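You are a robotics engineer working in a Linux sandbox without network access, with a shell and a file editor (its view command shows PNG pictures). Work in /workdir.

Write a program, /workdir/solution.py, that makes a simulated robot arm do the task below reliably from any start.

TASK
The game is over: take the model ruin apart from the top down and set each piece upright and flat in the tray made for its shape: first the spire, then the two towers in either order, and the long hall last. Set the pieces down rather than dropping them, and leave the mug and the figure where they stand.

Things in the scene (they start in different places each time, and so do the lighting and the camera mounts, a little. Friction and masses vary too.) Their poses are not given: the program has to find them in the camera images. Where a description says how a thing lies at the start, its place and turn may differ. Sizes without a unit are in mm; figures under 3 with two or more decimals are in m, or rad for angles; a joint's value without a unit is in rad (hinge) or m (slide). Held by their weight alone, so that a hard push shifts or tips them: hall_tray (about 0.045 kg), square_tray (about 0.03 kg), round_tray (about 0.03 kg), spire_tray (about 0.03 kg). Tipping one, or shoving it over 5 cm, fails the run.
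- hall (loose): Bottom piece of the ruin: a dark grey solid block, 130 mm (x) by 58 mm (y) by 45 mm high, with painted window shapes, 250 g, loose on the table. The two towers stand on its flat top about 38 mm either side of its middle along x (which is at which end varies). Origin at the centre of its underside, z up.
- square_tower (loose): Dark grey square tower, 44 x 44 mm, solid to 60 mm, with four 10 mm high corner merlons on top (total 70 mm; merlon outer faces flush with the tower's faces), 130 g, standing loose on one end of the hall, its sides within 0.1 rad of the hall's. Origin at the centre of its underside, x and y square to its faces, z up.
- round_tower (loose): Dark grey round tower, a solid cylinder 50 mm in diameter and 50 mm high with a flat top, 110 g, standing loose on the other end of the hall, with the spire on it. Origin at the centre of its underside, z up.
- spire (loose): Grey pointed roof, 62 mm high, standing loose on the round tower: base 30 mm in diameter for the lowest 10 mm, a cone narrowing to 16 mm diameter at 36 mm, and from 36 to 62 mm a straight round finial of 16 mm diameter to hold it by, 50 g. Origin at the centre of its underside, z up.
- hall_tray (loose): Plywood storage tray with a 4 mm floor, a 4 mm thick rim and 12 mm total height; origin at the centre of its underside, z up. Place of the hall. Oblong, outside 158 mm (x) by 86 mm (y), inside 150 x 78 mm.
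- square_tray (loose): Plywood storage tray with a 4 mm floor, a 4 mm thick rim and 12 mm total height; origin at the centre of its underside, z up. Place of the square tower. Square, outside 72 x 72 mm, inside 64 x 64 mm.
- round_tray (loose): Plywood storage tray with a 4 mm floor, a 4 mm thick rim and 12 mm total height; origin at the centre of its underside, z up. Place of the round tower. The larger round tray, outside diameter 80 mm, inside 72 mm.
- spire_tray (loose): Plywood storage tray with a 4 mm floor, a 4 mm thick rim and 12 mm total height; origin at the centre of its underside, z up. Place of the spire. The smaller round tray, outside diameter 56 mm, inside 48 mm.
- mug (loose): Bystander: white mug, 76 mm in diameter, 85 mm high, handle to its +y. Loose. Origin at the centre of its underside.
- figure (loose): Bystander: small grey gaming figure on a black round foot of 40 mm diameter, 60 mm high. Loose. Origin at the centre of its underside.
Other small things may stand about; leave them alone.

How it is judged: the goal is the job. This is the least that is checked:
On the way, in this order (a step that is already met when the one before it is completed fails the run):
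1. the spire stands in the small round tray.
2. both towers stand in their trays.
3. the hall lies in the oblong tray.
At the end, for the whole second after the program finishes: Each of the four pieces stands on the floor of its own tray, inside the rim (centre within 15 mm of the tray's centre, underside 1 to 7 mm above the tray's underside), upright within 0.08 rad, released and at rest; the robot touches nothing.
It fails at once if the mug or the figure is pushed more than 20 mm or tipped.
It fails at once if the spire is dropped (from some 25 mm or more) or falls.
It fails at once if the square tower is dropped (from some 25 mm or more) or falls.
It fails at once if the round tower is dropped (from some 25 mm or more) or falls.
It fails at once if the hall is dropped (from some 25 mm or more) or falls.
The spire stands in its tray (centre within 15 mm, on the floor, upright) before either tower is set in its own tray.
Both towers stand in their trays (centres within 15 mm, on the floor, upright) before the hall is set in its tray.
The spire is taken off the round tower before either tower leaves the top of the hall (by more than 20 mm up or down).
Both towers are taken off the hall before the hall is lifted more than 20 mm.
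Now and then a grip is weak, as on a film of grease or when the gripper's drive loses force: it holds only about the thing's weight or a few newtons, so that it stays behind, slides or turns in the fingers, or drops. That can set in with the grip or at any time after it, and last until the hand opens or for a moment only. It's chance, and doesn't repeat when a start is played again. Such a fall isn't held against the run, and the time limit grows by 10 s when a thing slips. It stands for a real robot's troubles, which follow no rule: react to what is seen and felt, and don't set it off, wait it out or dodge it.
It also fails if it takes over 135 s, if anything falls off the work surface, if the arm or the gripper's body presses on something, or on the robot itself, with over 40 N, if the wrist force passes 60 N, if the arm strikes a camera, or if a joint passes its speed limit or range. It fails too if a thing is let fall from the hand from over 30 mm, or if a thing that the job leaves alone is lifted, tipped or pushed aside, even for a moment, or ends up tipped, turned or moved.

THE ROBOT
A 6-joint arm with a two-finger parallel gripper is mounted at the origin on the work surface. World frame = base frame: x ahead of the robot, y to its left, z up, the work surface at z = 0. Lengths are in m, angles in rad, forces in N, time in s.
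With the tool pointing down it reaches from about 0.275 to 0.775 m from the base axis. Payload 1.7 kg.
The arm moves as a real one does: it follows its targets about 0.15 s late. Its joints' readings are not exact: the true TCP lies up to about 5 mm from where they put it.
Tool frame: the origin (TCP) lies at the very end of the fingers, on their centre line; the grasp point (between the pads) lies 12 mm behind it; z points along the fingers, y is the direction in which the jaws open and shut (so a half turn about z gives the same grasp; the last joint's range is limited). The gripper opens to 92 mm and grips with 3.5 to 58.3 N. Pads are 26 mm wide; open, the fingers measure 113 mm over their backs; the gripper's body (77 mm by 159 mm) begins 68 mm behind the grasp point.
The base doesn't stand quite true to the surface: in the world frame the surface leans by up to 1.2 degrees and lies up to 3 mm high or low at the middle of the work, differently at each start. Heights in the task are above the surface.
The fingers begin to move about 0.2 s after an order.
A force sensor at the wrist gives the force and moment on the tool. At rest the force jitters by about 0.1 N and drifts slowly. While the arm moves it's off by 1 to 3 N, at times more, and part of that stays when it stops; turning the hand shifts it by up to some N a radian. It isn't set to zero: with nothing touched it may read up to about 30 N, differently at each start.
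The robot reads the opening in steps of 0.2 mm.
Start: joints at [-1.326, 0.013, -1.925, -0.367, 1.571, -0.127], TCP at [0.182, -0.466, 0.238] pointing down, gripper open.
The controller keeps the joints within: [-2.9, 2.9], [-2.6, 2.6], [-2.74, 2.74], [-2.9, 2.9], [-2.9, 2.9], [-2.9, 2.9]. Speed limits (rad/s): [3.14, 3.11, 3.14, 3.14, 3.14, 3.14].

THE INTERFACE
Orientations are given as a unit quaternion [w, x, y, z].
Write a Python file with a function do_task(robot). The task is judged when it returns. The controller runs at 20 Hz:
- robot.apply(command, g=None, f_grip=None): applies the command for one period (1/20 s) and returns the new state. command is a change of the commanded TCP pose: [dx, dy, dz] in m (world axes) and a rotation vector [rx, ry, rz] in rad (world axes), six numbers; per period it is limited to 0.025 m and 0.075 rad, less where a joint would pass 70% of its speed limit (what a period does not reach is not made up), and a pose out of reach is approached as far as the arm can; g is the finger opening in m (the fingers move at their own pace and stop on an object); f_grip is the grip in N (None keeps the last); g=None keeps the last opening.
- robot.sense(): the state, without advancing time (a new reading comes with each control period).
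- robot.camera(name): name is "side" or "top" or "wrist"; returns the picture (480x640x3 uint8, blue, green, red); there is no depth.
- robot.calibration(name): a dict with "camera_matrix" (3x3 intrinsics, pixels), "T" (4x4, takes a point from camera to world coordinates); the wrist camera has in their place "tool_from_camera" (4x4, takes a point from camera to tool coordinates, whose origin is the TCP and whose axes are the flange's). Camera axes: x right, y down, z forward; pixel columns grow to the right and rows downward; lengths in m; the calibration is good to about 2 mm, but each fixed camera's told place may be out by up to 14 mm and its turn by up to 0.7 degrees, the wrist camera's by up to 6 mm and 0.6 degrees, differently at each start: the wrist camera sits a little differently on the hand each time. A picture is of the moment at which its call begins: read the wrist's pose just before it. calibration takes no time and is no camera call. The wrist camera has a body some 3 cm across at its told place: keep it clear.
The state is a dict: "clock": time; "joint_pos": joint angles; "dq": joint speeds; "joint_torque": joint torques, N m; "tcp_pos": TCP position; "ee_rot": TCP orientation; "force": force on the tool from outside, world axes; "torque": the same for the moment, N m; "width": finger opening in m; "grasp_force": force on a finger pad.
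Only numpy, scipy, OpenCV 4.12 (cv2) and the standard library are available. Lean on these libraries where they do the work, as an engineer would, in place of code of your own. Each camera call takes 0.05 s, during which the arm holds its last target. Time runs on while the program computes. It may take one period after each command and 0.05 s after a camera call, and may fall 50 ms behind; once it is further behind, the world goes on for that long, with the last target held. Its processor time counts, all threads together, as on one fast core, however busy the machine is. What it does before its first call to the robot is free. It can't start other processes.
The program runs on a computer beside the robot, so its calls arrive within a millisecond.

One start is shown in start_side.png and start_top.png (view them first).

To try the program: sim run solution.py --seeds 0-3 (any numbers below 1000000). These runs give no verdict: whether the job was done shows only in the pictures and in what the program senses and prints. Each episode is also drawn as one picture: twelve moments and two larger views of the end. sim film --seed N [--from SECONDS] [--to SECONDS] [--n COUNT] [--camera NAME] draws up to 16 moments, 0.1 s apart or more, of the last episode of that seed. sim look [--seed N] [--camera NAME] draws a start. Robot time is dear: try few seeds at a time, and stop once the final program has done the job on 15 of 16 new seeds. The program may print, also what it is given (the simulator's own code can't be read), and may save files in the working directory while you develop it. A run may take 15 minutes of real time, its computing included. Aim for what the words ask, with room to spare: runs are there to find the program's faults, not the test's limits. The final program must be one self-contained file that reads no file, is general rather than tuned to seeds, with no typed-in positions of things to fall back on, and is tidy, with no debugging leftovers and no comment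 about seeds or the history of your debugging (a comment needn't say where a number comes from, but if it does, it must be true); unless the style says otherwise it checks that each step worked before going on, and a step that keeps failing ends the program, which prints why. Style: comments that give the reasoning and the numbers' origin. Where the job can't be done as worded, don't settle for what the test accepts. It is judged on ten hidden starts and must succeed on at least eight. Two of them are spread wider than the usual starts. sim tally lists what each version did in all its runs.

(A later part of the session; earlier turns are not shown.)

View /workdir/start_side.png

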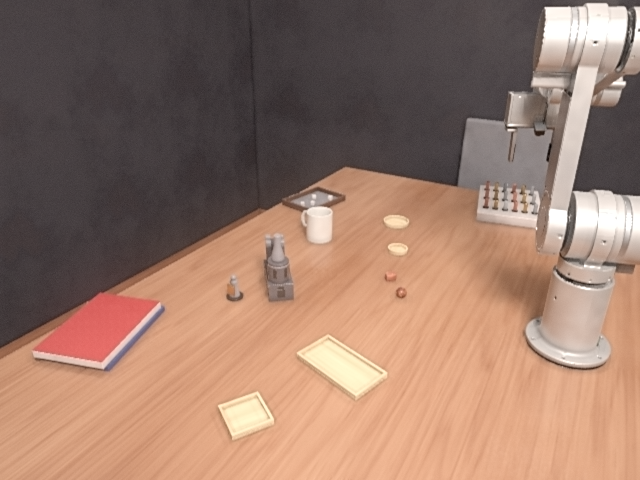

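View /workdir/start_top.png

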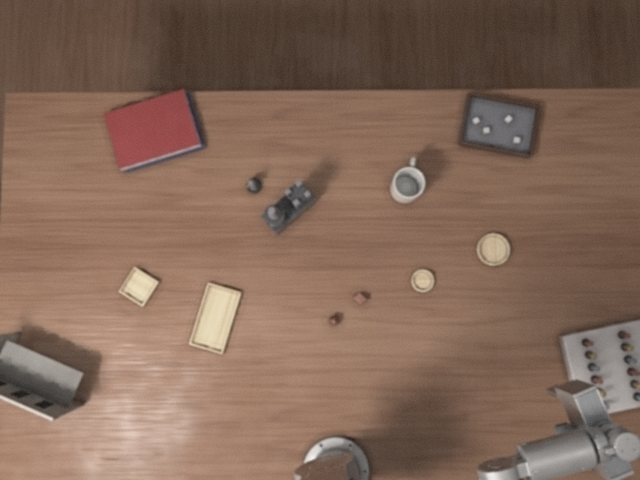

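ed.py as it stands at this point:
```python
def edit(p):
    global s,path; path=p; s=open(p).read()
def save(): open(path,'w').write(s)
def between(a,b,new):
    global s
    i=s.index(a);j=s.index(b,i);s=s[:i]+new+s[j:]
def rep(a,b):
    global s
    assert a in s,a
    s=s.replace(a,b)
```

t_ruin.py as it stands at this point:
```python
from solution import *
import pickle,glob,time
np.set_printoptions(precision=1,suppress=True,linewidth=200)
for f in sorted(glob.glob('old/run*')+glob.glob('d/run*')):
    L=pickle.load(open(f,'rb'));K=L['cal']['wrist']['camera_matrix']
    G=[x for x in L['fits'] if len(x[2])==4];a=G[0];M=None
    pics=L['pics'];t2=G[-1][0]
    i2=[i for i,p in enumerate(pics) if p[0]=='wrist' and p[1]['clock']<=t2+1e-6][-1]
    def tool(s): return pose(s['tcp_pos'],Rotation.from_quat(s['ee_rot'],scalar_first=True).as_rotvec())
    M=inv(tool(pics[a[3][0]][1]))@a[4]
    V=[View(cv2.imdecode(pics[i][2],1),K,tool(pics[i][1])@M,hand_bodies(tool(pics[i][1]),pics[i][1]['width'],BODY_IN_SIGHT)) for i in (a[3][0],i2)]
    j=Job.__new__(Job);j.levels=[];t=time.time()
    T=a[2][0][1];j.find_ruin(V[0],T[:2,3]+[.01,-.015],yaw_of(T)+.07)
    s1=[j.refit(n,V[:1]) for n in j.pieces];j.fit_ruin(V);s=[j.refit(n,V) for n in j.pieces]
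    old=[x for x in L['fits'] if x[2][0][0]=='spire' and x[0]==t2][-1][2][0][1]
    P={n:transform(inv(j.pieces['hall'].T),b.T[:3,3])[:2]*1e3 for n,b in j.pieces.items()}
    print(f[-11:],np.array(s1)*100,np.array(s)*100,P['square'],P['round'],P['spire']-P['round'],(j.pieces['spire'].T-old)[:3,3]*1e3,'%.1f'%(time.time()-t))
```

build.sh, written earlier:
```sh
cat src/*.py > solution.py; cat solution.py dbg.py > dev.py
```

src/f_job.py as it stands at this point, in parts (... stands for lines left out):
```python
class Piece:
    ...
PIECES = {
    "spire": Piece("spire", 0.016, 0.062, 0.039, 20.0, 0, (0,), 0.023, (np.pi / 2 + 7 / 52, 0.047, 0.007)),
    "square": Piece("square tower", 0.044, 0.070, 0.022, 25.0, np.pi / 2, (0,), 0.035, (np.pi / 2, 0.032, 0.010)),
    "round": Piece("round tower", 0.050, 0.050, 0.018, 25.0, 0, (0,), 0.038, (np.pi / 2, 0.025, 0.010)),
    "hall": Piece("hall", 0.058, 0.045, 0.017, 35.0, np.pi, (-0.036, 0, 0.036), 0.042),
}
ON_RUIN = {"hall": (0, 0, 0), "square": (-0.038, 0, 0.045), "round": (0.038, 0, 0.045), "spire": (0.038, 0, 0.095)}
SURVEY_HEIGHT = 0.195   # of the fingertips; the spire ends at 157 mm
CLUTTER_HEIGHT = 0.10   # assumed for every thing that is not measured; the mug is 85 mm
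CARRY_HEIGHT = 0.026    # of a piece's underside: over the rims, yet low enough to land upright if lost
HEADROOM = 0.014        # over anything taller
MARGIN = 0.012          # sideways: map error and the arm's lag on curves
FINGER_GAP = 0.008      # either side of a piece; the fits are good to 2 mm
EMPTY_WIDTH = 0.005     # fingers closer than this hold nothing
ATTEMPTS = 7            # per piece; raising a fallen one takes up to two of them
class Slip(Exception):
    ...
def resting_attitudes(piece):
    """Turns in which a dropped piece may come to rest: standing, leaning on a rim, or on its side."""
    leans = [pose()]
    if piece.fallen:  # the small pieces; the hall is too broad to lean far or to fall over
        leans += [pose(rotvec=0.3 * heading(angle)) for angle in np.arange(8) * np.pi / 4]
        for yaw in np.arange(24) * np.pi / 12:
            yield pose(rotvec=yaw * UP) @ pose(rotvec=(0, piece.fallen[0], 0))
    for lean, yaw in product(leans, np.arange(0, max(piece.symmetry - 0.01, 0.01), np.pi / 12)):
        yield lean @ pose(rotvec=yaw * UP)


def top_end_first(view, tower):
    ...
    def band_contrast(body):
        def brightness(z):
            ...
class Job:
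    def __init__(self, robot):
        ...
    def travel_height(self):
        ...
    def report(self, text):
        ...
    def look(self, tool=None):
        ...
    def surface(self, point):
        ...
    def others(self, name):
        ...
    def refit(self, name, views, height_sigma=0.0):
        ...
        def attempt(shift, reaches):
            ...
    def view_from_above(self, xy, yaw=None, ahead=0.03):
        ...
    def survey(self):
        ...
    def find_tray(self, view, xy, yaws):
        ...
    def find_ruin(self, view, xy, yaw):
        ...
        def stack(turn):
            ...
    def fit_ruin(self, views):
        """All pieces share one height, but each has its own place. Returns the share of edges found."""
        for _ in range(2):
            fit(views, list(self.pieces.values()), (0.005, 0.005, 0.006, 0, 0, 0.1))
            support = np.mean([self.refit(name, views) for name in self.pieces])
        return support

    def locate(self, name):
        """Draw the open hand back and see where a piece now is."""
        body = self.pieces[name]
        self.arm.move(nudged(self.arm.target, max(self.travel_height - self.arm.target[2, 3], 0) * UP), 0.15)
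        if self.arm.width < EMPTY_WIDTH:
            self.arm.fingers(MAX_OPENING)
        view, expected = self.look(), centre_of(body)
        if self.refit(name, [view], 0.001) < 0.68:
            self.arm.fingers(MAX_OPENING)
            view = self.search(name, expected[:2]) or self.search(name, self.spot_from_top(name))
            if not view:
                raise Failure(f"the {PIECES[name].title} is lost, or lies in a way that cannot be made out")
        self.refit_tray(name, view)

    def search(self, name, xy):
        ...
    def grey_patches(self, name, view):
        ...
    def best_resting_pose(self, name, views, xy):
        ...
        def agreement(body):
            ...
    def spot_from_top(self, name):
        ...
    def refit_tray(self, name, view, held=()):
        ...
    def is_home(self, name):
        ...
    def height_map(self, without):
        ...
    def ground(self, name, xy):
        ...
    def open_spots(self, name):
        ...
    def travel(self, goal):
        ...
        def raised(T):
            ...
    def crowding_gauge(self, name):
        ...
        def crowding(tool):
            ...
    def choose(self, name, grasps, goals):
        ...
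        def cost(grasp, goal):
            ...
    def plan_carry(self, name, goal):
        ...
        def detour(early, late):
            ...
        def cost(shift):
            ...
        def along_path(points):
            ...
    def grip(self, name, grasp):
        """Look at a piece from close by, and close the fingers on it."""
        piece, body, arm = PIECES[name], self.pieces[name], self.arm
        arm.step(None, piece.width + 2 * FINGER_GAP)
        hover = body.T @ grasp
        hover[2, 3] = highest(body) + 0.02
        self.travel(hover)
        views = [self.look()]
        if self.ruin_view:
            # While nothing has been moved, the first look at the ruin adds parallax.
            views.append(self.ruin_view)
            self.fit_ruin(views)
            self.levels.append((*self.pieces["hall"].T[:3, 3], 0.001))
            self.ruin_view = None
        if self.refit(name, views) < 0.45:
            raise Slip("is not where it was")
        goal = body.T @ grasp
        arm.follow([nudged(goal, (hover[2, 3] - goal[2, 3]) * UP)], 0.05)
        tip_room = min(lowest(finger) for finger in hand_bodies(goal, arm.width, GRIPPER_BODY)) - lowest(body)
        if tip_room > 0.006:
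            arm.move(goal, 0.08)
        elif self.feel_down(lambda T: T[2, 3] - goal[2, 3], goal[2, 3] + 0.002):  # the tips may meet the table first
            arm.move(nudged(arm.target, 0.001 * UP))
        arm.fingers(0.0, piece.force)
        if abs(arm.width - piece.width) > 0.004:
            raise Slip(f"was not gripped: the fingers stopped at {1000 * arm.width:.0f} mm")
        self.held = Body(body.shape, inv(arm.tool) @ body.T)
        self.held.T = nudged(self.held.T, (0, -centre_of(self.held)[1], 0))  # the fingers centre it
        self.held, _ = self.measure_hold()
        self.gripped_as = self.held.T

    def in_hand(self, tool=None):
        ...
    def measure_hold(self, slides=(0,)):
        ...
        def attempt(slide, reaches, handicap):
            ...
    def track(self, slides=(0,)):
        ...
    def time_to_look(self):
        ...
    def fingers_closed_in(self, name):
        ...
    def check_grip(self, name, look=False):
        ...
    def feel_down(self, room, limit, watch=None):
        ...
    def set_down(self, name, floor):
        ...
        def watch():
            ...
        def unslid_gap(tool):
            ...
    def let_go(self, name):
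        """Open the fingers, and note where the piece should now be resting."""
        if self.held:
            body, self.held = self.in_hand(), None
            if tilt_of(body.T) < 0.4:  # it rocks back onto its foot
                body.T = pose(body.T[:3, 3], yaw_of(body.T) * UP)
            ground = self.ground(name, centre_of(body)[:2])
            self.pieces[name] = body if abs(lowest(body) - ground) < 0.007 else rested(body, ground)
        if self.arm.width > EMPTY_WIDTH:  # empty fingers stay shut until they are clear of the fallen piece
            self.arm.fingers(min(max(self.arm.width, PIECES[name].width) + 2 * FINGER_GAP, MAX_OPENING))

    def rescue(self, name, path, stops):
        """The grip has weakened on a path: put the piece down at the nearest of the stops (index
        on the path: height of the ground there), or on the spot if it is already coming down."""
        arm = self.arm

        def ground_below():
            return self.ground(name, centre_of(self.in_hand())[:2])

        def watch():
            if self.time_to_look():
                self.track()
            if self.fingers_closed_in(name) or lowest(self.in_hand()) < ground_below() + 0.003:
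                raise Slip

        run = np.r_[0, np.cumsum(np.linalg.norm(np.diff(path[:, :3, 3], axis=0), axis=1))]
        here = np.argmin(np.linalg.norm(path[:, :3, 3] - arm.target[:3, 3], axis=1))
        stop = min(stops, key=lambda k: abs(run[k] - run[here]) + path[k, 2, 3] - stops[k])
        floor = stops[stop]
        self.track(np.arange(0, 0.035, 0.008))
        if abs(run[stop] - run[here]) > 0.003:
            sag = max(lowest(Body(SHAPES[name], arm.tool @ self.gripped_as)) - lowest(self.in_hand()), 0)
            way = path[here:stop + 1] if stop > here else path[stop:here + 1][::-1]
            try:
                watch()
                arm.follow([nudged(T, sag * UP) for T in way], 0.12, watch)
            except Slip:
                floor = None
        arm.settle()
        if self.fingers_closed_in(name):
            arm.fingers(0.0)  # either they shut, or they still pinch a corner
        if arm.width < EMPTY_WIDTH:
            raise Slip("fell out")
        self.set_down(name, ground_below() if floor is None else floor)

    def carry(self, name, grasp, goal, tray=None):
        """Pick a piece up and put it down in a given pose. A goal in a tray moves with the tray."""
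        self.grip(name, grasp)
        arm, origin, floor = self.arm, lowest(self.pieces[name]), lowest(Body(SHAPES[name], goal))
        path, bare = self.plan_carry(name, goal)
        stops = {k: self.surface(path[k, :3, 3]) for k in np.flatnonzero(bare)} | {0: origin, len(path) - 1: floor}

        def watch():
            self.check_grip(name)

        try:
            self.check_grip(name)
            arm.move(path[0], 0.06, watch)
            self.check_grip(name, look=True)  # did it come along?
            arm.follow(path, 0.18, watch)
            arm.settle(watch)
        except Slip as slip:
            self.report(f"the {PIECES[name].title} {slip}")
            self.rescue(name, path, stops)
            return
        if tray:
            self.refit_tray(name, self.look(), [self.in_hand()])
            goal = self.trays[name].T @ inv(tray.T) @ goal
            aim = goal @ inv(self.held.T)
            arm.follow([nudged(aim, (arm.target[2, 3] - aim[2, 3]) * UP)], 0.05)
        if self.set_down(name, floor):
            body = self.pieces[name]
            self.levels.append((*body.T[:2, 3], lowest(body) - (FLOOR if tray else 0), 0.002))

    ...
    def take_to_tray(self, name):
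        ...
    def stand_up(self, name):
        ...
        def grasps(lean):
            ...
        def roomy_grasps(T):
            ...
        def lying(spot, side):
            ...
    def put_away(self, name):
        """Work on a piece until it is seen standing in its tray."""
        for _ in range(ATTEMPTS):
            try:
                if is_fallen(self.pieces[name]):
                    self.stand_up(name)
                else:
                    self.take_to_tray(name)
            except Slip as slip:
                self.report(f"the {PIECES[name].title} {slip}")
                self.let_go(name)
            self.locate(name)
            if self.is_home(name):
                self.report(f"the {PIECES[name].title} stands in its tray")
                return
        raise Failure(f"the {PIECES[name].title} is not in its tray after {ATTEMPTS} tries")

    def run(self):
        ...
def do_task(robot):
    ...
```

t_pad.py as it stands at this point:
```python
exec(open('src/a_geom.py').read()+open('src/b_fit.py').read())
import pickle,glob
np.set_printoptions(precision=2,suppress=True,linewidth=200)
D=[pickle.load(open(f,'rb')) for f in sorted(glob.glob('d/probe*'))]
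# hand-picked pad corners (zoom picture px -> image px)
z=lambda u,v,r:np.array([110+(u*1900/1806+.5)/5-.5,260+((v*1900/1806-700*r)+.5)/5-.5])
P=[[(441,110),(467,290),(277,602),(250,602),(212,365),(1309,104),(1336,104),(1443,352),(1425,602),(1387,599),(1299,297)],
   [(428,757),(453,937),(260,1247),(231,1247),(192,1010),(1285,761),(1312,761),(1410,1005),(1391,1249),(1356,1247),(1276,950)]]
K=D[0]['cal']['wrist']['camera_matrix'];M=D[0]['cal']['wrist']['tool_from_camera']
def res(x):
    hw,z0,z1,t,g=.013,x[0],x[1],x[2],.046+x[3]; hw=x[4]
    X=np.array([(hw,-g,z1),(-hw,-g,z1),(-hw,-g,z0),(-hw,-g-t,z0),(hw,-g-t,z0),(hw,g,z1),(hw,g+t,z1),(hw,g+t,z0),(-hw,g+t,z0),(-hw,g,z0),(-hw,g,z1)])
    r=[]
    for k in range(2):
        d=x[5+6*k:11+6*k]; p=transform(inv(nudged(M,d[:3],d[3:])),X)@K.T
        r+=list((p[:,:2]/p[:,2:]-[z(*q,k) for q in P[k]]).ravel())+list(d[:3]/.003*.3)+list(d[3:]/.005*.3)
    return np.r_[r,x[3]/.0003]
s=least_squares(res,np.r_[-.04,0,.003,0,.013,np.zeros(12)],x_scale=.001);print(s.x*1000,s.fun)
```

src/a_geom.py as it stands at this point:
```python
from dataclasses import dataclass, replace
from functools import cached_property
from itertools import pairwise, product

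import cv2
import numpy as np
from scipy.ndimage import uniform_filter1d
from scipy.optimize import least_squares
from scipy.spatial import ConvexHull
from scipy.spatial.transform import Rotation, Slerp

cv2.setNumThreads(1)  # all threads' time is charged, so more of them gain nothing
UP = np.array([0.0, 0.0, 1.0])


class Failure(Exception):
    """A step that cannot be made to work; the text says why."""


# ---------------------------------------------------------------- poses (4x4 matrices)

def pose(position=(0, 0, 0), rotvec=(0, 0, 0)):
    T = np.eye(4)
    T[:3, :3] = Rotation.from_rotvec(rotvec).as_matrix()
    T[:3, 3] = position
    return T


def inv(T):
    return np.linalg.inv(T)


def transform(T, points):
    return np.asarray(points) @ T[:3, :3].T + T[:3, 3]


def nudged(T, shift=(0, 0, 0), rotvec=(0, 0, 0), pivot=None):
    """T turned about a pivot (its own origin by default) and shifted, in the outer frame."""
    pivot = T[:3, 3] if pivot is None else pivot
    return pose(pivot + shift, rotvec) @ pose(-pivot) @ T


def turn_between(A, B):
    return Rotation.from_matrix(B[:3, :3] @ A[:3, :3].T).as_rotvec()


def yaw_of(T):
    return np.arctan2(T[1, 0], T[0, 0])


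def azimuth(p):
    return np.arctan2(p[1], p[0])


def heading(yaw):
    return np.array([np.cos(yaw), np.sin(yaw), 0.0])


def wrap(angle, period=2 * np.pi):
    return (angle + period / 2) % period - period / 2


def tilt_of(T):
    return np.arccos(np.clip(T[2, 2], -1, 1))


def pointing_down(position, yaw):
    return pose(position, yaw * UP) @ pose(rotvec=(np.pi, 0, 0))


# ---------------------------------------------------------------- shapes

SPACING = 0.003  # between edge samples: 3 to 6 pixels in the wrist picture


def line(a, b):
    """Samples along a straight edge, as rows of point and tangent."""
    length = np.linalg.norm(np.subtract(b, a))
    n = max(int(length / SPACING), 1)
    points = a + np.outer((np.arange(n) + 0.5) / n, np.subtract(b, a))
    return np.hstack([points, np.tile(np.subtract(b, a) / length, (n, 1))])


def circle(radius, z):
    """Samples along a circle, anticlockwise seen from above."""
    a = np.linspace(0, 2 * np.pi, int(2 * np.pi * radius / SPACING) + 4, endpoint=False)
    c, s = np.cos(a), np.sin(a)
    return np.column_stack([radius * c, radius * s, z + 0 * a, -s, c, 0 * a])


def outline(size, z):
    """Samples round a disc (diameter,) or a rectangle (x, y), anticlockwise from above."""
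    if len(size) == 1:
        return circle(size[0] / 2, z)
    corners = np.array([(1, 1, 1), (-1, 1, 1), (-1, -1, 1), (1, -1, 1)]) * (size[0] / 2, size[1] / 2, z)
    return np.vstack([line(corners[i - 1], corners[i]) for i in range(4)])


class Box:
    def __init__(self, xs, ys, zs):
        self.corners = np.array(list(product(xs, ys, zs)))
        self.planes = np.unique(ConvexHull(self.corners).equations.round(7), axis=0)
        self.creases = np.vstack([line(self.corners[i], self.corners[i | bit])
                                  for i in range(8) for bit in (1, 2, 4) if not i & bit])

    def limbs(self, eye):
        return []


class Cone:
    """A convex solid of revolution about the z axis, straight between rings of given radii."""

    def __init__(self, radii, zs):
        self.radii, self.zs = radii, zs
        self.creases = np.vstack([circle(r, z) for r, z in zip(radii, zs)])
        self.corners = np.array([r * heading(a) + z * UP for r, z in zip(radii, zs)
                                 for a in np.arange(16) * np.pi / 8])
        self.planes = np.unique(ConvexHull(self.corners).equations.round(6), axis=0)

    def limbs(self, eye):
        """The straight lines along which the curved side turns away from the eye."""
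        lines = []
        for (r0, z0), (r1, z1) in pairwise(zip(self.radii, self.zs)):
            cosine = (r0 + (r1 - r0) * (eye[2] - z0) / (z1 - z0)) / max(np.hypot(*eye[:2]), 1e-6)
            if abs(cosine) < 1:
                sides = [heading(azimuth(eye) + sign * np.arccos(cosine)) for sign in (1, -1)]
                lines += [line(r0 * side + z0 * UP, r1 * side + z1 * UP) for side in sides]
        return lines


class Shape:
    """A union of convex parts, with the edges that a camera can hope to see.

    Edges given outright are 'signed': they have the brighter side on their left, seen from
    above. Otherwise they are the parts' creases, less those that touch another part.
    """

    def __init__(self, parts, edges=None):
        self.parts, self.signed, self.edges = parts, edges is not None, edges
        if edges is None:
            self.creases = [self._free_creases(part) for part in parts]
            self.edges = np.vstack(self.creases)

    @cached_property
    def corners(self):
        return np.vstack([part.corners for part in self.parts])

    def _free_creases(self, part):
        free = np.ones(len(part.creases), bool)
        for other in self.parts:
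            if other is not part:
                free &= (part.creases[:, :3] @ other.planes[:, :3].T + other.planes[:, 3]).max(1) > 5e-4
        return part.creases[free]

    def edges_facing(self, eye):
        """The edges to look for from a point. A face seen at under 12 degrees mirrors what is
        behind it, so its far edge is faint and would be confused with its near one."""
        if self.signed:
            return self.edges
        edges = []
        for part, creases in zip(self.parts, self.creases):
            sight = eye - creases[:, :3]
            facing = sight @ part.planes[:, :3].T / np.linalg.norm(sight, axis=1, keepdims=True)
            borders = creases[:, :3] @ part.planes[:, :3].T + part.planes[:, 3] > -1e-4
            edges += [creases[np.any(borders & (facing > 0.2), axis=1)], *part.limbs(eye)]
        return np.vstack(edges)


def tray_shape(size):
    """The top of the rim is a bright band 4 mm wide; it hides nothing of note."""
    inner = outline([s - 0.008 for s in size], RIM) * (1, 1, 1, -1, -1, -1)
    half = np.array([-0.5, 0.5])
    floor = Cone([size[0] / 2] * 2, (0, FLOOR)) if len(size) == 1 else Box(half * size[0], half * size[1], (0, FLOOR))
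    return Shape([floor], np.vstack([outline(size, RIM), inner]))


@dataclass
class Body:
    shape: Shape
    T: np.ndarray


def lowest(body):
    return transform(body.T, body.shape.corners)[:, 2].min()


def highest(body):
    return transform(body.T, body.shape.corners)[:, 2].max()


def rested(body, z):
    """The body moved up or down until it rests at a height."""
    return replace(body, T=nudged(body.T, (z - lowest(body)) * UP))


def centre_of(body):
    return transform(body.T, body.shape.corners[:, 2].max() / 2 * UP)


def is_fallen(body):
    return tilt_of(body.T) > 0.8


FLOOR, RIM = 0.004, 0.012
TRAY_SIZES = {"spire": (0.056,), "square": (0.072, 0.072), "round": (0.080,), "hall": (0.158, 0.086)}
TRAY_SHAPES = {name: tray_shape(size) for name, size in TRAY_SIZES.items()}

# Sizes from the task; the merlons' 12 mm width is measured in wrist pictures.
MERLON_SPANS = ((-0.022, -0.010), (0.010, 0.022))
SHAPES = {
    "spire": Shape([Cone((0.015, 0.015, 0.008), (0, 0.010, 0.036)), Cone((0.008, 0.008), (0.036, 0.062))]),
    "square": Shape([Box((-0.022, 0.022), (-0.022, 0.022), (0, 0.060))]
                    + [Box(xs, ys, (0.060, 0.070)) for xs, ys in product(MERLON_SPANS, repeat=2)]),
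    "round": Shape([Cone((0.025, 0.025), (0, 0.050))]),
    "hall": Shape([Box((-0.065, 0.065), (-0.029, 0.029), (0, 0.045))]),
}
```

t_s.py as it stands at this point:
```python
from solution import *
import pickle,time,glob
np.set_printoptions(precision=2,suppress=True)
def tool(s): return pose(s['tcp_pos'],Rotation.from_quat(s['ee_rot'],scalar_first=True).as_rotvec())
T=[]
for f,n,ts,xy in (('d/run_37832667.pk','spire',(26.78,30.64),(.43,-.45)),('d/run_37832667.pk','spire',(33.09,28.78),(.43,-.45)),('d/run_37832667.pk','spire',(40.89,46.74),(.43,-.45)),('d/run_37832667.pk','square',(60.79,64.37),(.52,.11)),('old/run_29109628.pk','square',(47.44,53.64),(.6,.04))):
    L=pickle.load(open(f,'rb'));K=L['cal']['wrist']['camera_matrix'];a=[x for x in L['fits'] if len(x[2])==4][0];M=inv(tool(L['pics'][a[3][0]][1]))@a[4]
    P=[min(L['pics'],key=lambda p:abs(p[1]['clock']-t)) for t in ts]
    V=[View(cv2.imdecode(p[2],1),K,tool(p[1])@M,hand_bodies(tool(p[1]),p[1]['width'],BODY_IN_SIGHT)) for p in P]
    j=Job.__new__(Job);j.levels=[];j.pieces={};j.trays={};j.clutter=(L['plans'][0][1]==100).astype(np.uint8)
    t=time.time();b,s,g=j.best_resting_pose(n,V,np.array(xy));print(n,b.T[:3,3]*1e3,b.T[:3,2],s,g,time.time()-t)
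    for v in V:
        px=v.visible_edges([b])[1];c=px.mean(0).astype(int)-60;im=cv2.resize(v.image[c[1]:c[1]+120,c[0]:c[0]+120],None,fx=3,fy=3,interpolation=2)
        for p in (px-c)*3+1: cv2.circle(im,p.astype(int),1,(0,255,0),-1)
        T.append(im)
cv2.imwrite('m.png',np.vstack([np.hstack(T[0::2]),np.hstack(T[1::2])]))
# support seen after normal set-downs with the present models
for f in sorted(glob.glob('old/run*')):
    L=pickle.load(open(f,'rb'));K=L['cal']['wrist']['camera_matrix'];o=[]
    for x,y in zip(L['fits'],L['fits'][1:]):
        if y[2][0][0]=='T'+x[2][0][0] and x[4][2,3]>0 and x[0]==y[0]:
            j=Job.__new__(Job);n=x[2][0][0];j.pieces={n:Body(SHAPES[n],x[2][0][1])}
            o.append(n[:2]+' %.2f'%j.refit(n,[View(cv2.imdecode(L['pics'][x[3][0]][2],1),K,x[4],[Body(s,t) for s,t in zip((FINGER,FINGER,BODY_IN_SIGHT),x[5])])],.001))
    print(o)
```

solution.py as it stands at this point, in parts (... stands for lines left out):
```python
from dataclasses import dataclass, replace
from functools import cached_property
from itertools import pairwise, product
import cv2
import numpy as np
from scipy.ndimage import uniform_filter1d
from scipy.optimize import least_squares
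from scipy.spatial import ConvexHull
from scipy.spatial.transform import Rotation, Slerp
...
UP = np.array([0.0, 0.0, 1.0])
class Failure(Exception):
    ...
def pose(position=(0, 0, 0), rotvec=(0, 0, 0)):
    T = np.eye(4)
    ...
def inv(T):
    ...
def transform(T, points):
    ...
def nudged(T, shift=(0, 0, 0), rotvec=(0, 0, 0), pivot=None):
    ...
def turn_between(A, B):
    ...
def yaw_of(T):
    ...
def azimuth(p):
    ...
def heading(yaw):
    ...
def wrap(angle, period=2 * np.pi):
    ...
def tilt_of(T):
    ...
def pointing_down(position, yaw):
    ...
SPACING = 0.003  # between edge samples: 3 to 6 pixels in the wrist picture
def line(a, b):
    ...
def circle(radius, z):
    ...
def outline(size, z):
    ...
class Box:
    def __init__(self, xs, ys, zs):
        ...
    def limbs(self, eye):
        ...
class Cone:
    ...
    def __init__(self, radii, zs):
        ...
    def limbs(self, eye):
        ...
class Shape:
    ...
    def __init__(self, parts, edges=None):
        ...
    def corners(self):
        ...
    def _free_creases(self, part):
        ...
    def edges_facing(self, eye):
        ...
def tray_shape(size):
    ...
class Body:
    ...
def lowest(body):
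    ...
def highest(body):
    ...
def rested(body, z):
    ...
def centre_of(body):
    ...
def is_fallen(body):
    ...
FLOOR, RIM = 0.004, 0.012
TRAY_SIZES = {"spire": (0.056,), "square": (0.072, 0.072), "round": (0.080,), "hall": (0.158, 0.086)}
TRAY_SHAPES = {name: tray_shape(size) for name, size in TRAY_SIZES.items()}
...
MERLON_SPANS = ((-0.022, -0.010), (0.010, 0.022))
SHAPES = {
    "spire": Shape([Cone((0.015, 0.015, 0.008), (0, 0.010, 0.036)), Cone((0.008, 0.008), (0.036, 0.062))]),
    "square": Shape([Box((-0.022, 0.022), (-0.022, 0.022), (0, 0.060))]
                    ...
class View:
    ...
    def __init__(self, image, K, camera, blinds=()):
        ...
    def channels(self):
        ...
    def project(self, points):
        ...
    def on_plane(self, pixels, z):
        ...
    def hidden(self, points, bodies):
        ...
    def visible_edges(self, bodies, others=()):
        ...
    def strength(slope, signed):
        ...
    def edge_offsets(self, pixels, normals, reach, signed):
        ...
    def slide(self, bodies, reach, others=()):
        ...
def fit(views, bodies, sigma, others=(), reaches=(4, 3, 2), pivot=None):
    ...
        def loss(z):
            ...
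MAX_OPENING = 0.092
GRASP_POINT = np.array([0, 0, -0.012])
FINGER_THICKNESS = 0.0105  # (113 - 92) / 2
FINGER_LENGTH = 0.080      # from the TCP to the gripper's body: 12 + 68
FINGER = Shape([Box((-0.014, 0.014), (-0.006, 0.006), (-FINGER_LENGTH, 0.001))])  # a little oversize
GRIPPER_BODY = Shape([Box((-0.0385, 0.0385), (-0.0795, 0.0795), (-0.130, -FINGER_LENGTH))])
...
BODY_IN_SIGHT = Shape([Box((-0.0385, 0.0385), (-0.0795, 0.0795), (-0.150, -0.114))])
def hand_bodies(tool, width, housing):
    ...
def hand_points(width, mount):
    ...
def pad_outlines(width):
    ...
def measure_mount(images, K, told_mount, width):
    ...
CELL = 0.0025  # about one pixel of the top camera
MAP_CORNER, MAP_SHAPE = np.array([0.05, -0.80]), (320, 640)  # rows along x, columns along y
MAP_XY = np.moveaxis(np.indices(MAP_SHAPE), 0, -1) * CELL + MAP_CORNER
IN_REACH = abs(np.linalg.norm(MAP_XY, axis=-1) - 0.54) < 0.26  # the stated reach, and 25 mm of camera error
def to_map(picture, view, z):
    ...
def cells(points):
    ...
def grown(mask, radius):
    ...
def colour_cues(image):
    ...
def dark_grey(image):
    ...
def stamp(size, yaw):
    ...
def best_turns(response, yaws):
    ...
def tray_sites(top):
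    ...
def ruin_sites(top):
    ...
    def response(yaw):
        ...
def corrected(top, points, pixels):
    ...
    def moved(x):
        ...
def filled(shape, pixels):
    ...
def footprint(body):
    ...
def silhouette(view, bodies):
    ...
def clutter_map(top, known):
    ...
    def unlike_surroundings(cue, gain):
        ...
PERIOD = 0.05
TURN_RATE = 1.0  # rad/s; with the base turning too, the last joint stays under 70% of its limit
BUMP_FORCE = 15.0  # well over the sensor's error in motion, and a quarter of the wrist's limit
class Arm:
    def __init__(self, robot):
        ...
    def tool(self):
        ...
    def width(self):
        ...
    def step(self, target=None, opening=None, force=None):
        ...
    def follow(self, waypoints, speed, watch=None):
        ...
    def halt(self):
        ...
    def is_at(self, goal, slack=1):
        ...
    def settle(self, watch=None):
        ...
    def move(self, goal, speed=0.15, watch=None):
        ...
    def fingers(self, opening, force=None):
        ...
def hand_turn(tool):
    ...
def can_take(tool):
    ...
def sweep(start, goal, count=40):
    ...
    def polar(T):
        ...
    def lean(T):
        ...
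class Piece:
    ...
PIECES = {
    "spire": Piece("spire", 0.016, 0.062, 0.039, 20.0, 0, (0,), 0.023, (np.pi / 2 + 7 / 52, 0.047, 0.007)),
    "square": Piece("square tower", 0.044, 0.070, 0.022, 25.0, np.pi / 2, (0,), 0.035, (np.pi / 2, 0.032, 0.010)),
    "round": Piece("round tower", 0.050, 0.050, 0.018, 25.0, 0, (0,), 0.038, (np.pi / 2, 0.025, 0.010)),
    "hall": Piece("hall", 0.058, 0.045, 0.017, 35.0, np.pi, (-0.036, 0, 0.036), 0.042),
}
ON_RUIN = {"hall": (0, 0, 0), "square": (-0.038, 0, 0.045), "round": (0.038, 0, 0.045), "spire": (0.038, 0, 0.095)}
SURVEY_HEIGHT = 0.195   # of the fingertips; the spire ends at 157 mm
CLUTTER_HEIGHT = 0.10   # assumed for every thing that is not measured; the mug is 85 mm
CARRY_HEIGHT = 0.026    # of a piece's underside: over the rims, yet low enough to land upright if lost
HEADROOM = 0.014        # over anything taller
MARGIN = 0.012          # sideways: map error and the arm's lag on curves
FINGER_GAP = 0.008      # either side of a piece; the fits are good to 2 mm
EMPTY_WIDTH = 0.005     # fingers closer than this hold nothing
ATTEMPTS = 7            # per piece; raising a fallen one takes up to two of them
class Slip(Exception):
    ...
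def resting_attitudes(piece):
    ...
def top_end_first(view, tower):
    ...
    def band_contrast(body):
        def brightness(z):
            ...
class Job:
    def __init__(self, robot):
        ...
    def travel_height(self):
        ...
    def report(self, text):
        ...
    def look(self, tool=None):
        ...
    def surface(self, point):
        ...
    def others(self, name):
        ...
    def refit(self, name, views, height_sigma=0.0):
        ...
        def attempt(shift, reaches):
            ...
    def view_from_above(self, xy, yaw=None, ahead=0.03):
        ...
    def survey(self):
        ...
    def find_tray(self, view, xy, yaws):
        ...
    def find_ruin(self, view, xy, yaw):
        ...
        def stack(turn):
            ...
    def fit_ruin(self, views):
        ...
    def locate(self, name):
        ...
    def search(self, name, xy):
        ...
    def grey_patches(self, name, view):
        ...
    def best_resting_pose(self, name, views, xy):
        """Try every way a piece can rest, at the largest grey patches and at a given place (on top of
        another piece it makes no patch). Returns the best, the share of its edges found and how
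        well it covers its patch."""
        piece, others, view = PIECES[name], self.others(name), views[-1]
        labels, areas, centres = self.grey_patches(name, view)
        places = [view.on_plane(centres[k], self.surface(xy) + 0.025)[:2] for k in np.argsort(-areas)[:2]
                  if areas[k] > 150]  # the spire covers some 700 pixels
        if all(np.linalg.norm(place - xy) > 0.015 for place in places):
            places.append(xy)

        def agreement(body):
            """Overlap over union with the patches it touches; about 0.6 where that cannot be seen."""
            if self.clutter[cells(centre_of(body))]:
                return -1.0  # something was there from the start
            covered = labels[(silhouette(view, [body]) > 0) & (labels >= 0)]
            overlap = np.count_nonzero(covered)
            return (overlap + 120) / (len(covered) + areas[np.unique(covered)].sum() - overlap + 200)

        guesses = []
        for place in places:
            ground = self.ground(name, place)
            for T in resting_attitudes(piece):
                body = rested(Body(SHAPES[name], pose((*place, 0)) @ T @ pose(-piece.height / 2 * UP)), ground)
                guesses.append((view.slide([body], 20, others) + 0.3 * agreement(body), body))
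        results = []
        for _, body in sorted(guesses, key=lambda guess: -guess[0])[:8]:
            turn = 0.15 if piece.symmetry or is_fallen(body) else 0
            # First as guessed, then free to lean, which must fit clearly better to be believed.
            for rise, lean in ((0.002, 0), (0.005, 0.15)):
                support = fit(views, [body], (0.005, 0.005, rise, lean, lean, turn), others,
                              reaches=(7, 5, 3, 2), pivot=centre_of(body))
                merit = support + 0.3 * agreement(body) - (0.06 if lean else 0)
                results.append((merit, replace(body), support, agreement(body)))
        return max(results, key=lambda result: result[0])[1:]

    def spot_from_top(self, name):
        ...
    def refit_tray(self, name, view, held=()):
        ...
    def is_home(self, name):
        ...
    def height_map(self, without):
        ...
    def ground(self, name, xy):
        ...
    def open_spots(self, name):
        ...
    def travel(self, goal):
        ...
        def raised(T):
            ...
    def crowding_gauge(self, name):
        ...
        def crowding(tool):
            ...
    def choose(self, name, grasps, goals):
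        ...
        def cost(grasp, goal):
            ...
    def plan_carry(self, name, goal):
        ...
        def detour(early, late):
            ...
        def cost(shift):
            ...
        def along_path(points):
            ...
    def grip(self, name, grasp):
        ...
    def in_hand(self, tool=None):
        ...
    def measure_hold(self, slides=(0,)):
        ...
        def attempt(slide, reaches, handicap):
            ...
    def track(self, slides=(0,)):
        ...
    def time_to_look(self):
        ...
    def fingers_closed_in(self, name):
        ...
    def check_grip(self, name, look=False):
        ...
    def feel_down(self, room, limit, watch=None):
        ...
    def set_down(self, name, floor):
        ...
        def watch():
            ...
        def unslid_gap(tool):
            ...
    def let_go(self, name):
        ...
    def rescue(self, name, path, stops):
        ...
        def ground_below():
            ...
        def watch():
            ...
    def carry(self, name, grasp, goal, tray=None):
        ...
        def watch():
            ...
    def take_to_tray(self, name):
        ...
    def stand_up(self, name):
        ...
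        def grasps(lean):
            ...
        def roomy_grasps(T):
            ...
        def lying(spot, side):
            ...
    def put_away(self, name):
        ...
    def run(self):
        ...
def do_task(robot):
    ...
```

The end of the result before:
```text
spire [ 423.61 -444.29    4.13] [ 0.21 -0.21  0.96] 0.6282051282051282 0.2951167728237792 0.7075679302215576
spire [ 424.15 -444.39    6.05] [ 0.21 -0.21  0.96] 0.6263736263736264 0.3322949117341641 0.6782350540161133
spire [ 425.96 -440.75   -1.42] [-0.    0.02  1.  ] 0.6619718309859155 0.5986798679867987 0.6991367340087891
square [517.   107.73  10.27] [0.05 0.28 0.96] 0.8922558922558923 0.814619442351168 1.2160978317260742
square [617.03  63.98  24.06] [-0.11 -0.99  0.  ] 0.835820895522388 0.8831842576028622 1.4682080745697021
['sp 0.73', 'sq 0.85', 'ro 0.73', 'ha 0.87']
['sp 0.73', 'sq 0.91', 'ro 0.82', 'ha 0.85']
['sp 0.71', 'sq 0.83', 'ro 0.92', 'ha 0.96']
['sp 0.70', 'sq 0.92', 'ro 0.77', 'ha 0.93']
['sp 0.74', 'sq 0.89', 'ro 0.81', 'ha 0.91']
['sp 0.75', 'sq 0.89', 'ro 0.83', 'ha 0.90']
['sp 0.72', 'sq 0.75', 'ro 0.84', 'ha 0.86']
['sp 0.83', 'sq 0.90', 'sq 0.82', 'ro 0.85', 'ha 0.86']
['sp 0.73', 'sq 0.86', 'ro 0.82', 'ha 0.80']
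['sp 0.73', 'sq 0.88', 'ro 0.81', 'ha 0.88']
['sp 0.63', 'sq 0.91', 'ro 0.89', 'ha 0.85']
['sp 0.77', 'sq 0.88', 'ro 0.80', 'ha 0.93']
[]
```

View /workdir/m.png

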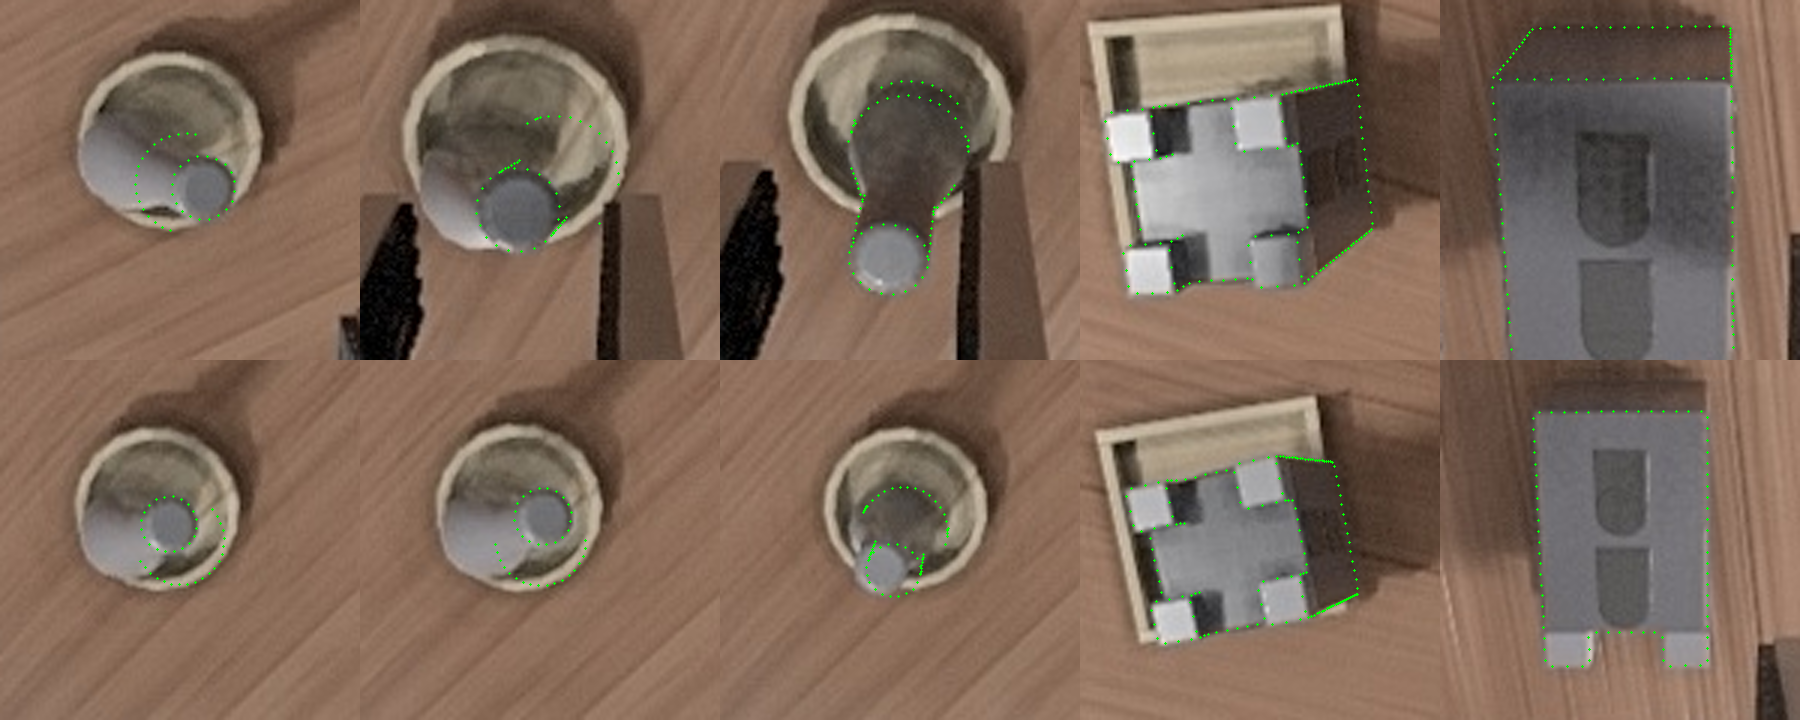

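```bash
cd /workdir; python3 - <<'E'
from ed import *
edit('src/f_job.py')
rep("        leans += [pose(rotvec=0.3 * heading(angle)) for angle in np.arange(8) * np.pi / 4]\n","""        # A rim of 8 to 12 mm under one side of a tower, or of the narrower spire.
        tilts = (0.25,) if piece.symmetry else (0.25, 0.5)
        leans += [pose(rotvec=tilt * heading(angle)) for tilt in tilts for angle in np.arange(12) * np.pi / 6]
""")
rep('''    def locate(self, name):
        """Draw the open hand back and see where a piece now is."""''','''    def locate(self, name, mishap):
        """Draw the hand back and see where a piece now is. After a mishap the expected pose is
        only a guess, so it takes a better fit to accept it."""''')
rep("< 0.68:","< (0.7 if mishap else 0.55):")
rep('''A goal in a tray moves with the tray."""''','''A goal in a tray moves with the tray.
        Raises Slip if it had to be put down elsewhere, or was lost."""''')
rep('''        except Slip as slip:
            self.report(f"the {PIECES[name].title} {slip}")
            self.rescue(name, path, stops)
            return
''','''        except Slip as slip:
            self.report(f"the {PIECES[name].title} {slip}")
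            self.rescue(name, path, stops)
            raise Slip("was put down for a fresh grip") from slip
''')
rep('''                    self.take_to_tray(name)
            except Slip as slip:
                self.report(f"the {PIECES[name].title} {slip}")
                self.let_go(name)
            self.locate(name)
''','''                    self.take_to_tray(name)
                mishap = False
            except Slip as slip:
                self.report(f"the {PIECES[name].title} {slip}")
                self.let_go(name)
                mishap = True
            self.locate(name, mishap)
''')
between("        if self.held:\n            body, self.held","    def rescue",'''        if not self.held:
            return
        body, self.held = self.in_hand(), None
        if tilt_of(body.T) < 0.4:  # it rocks back onto its foot
            body.T = pose(body.T[:3, 3], yaw_of(body.T) * UP)
        ground = self.ground(name, centre_of(body)[:2])
        self.pieces[name] = body if abs(lowest(body) - ground) < 0.007 else rested(body, ground)
        if self.arm.width > EMPTY_WIDTH:  # empty fingers stay shut until they are clear of the fallen piece
            self.arm.fingers(min(max(self.arm.width, PIECES[name].width) + 2 * FINGER_GAP, MAX_OPENING))

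''')
rep('''        if abs(arm.width - piece.width) > 0.004:
            raise Slip(f"was not gripped: the fingers stopped at {1000 * arm.width:.0f} mm")
        self.held = Body(body.shape, inv(arm.tool) @ body.T)
''','''        self.held = Body(body.shape, inv(arm.tool) @ body.T)
        if abs(arm.width - piece.width) > 0.004:
            raise Slip(f"was not gripped: the fingers stopped at {1000 * arm.width:.0f} mm")
''')
save()
edit('src/a_geom.py')
rep("(facing > 0.2)","(facing > part.least_facing)")
rep("class Box:\n","class Box:\n    least_facing = 0.2  # the sine of the lowest angle at which a face's far edge is looked for\n\n")
rep('''rings of given radii."""\n''','''rings of given radii."""\n\n    least_facing = 0.1  # lower than a box's: the spire's cone is only 15 degrees off upright\n''')
rep("A face seen at under 12 degrees mirrors what is\n        behind it","A face seen at a grazing angle mirrors what is\n        behind it")
save()
E
sh build.sh; python3 t_s.py; python3 t_ruin.py | head -13
```

View /workdir/m.png

```text
spire [ 447.41 -455.13    1.38] [-0.19 -0.02  0.98] 0.6341463414634146 0.5192743764172335 0.843742847442627
spire [ 450.53 -449.95    5.6 ] [-0.21 -0.12  0.97] 0.6566265060240963 0.5440931780366056 0.7288558483123779
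spire [ 425.88 -441.04   -1.05] [0.   0.02 1.  ] 0.6375 0.596039603960396 0.5288939476013184
square [516.92 107.82  10.25] [0.05 0.28 0.96] 0.8956228956228957 0.8193075562294667 1.9070489406585693
square [617.03  63.98  24.06] [-0.11 -0.99  0.  ] 0.835820895522388 0.8831842576028622 1.586686134338379
['sp 0.73', 'sq 0.85', 'ro 0.75', 'ha 0.87']
['sp 0.75', 'sq 0.91', 'ro 0.73', 'ha 0.85']
['sp 0.71', 'sq 0.83', 'ro 0.94', 'ha 0.96']
['sp 0.71', 'sq 0.92', 'ro 0.75', 'ha 0.93']
['sp 0.75', 'sq 0.89', 'ro 0.85', 'ha 0.91']
['sp 0.79', 'sq 0.89', 'ro 0.76', 'ha 0.90']
['sp 0.76', 'sq 0.75', 'ro 0.86', 'ha 0.86']
['sp 0.83', 'sq 0.90', 'sq 0.82', 'ro 0.86', 'ha 0.86']
['sp 0.75', 'sq 0.86', 'ro 0.84', 'ha 0.80']
['sp 0.76', 'sq 0.88', 'ro 0.80', 'ha 0.88']
['sp 0.69', 'sq 0.91', 'ro 0.84', 'ha 0.85']
['sp 0.75', 'sq 0.88', 'ro 0.84', 'ha 0.93']
[]
36863206.pk [88.4 92.9 76.1 73.4] [87.2 86.6 73.1 66.9] [-37.2  -1. ] [36.2  0.7] [-2.8 -0. ] [ 0.1  0.  -0.2] 0.9
37832667.pk [93.9 88.9 81.1 80. ] [88.1 87.4 76.2 78.5] [-37.2   2.5] [38.6  1.1] [ 0.7 -2.1] [ 0. -0.  0.] 0.5
29109628.pk [85.9 94.  76.8 67. ] [90.8 90.5 79.  72.3] [-39.7  -1. ] [39.5  1.1] [-0.5 -0.9] [-0.1  0.2 -0.6] 0.8
30272271.pk [85.5 76.3 87.1 66.2] [93.8 83.1 81.3 62.9] [-42.1  -1.9] [38.3 -1.5] [-1.   0.6] [ 0.2 -0.7 -0.6] 0.9
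30494103.pk [77.5 93.1 83.2 76.2] [80.6 93.1 75.3 74.1] [-39.2  -0.3] [33.9 -0.5] [ 1.3 -1.9] [ 0.1 -0.1  0.1] 0.6
30744155.pk [82.5 92.3 70.5 73.3] [85.5 89.6 76.3 69.1] [-37.5  -0. ] [36.9 -2.6] [-1.3 -1. ] [1.9 0.8 0.4] 1.1
30968320.pk [97.5 98.6 79.8 75.3] [96.9 96.5 76.3 76.6] [-36.7  -0.2] [36.7  1.1] [ 3.2 -0.3] [-0.   0.1 -0.3] 0.5
32636683.pk [87.6 91.9 82.1 76.9] [87.3 92.4 84.4 76.3] [-38.2   2.4] [37.9  1.4] [ 0.8 -2.3] [ 0.4 -0.  -0. ] 0.6
32808782.pk [97.4 96.4 80.  67.5] [88.  92.3 73.8 72.7] [-35.7   2. ] [38.   1.1] [2.4 2.2] [0.8 0.  1.5] 0.8
33249327.pk [80.7 94.4 73.7 72. ] [87.9 96.5 78.4 64.7] [-38.3  -1.4] [35.9 -0.9] [1.2 0.4] [ 0.4 -0.4 -0.1] 1.0
33586858.pk [79.7 81.  89.3 63.5] [75.2 88.  84.2 70.5] [-40.6  -1.7] [39.3 -0.7] [-2.1 -1.3] [1.7 0.7 0.8] 1.0
33687714.pk [95.5 94.  83.3 72.3] [95.5 92.9 79.6 73.2] [-38.3  -0.9] [38.6 -0.5] [ 0.9 -2.3] [ 0.   0.1 -0.2] 0.8
34388044.pk [93.8 97.2 75.  73.8] [93.6 95.8 83.3 76.2] [-36.6   0.1] [38.  1.] [ 2.1 -0.7] [-0.1  0.  -0.3] 0.7
```

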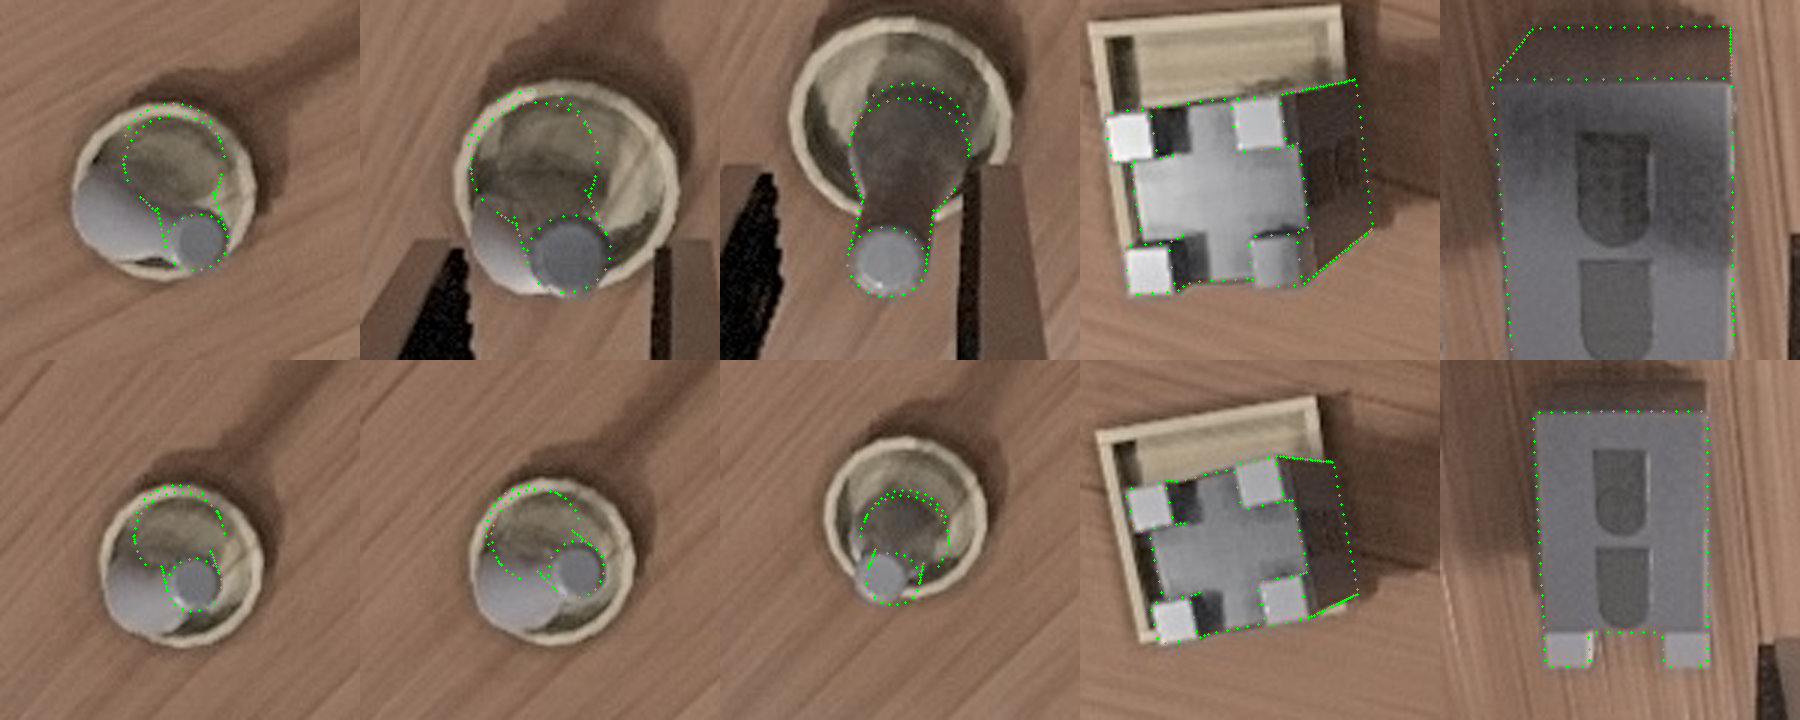

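```bash
cd /workdir; sed -e 's/\[0\])\[:8\]:/[0])[:40]:/' -e 's/        return max(results, key=lambda result: result\[0\])\[1:\]/        [print("   ",r[1].T[:3,2],np.array([r[0],r[2],r[3]])) for r in sorted(results,key=lambda r:-r[0])[:7]]\n&/' solution.py > s2.py; sed 's/from solution/from s2/; /^# support/,$d' t_s.py > t_s2.py; python3 t_s2.py | head -26
```

```text
    [-0.7   0.7  -0.13] [0.74 0.6  0.49]
    [-0.51  0.85 -0.13] [0.74 0.59 0.49]
    [-0.19 -0.02  0.98] [0.73 0.63 0.52]
    [-0.23 -0.09  0.97] [0.72 0.62 0.53]
    [ 0.21 -0.12  0.97] [0.72 0.64 0.26]
    [ 0.29 -0.95 -0.13] [0.72 0.56 0.53]
    [ 0.25 -0.    0.97] [0.7  0.58 0.4 ]
spire [ 454.36 -465.08   15.66] [-0.7   0.7  -0.13] 0.5969387755102041 0.48966165413533835 2.4079527854919434
    [ 0.   -0.48  0.88] [0.85 0.69 0.55]
    [-0.21 -0.12  0.97] [0.82 0.66 0.54]
    [-0.28 -0.44  0.85] [0.79 0.65 0.66]
    [-0.24 -0.42  0.88] [0.76 0.58 0.6 ]
    [-0.24 -0.13  0.96] [0.72 0.61 0.55]
    [-0.03 -0.39  0.92] [0.71 0.61 0.55]
    [ 0.   -0.48  0.88] [0.7  0.56 0.47]
spire [ 657.51 -211.5     6.71] [ 0.   -0.48  0.88] 0.6896551724137931 0.5479616306954437 1.7141609191894531
/workdir/t_s2.py:13: RuntimeWarning: Mean of empty slice.
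  px=v.visible_edges([b])[1];c=px.mean(0).astype(int)-60;im=cv2.resize(v.image[c[1]:c[1]+120,c[0]:c[0]+120],None,fx=3,fy=3,interpolation=2)
numpy/_core/_methods.py:136: RuntimeWarning: invalid value encountered in divide
  ret = um.true_divide(
/workdir/t_s2.py:13: RuntimeWarning: invalid value encountered in cast
  px=v.visible_edges([b])[1];c=px.mean(0).astype(int)-60;im=cv2.resize(v.image[c[1]:c[1]+120,c[0]:c[0]+120],None,fx=3,fy=3,interpolation=2)
/workdir/t_s2.py:13: RuntimeWarning: overflow encountered in scalar add
  px=v.visible_edges([b])[1];c=px.mean(0).astype(int)-60;im=cv2.resize(v.image[c[1]:c[1]+120,c[0]:c[0]+120],None,fx=3,fy=3,interpolation=2)
Traceback (most recent call last):
  File "/workdir/t_s2.py", line 13, in <module>
    px=v.visible_edges([b])[1];c=px.mean(0).astype(int)-60;im=cv2.resize(v.image[c[1]:c[1]+120,c[0]:c[0]+120],None,fx=3,fy=3,interpolation=2)
                                                              ~~~~~~~~~~^^^^^^^^^^^^^^^^^^^^^^^^^^^^^^^^^^^^^^^^^^^^^^^^^^^^^^^^^^^^^^^^^^^^^
cv2.error: OpenCV(4.12.0) /io/opencv/modules/imgproc/src/resize.cpp:4208: error: (-215:Assertion failed) !ssize.empty() in function 'resize'
```

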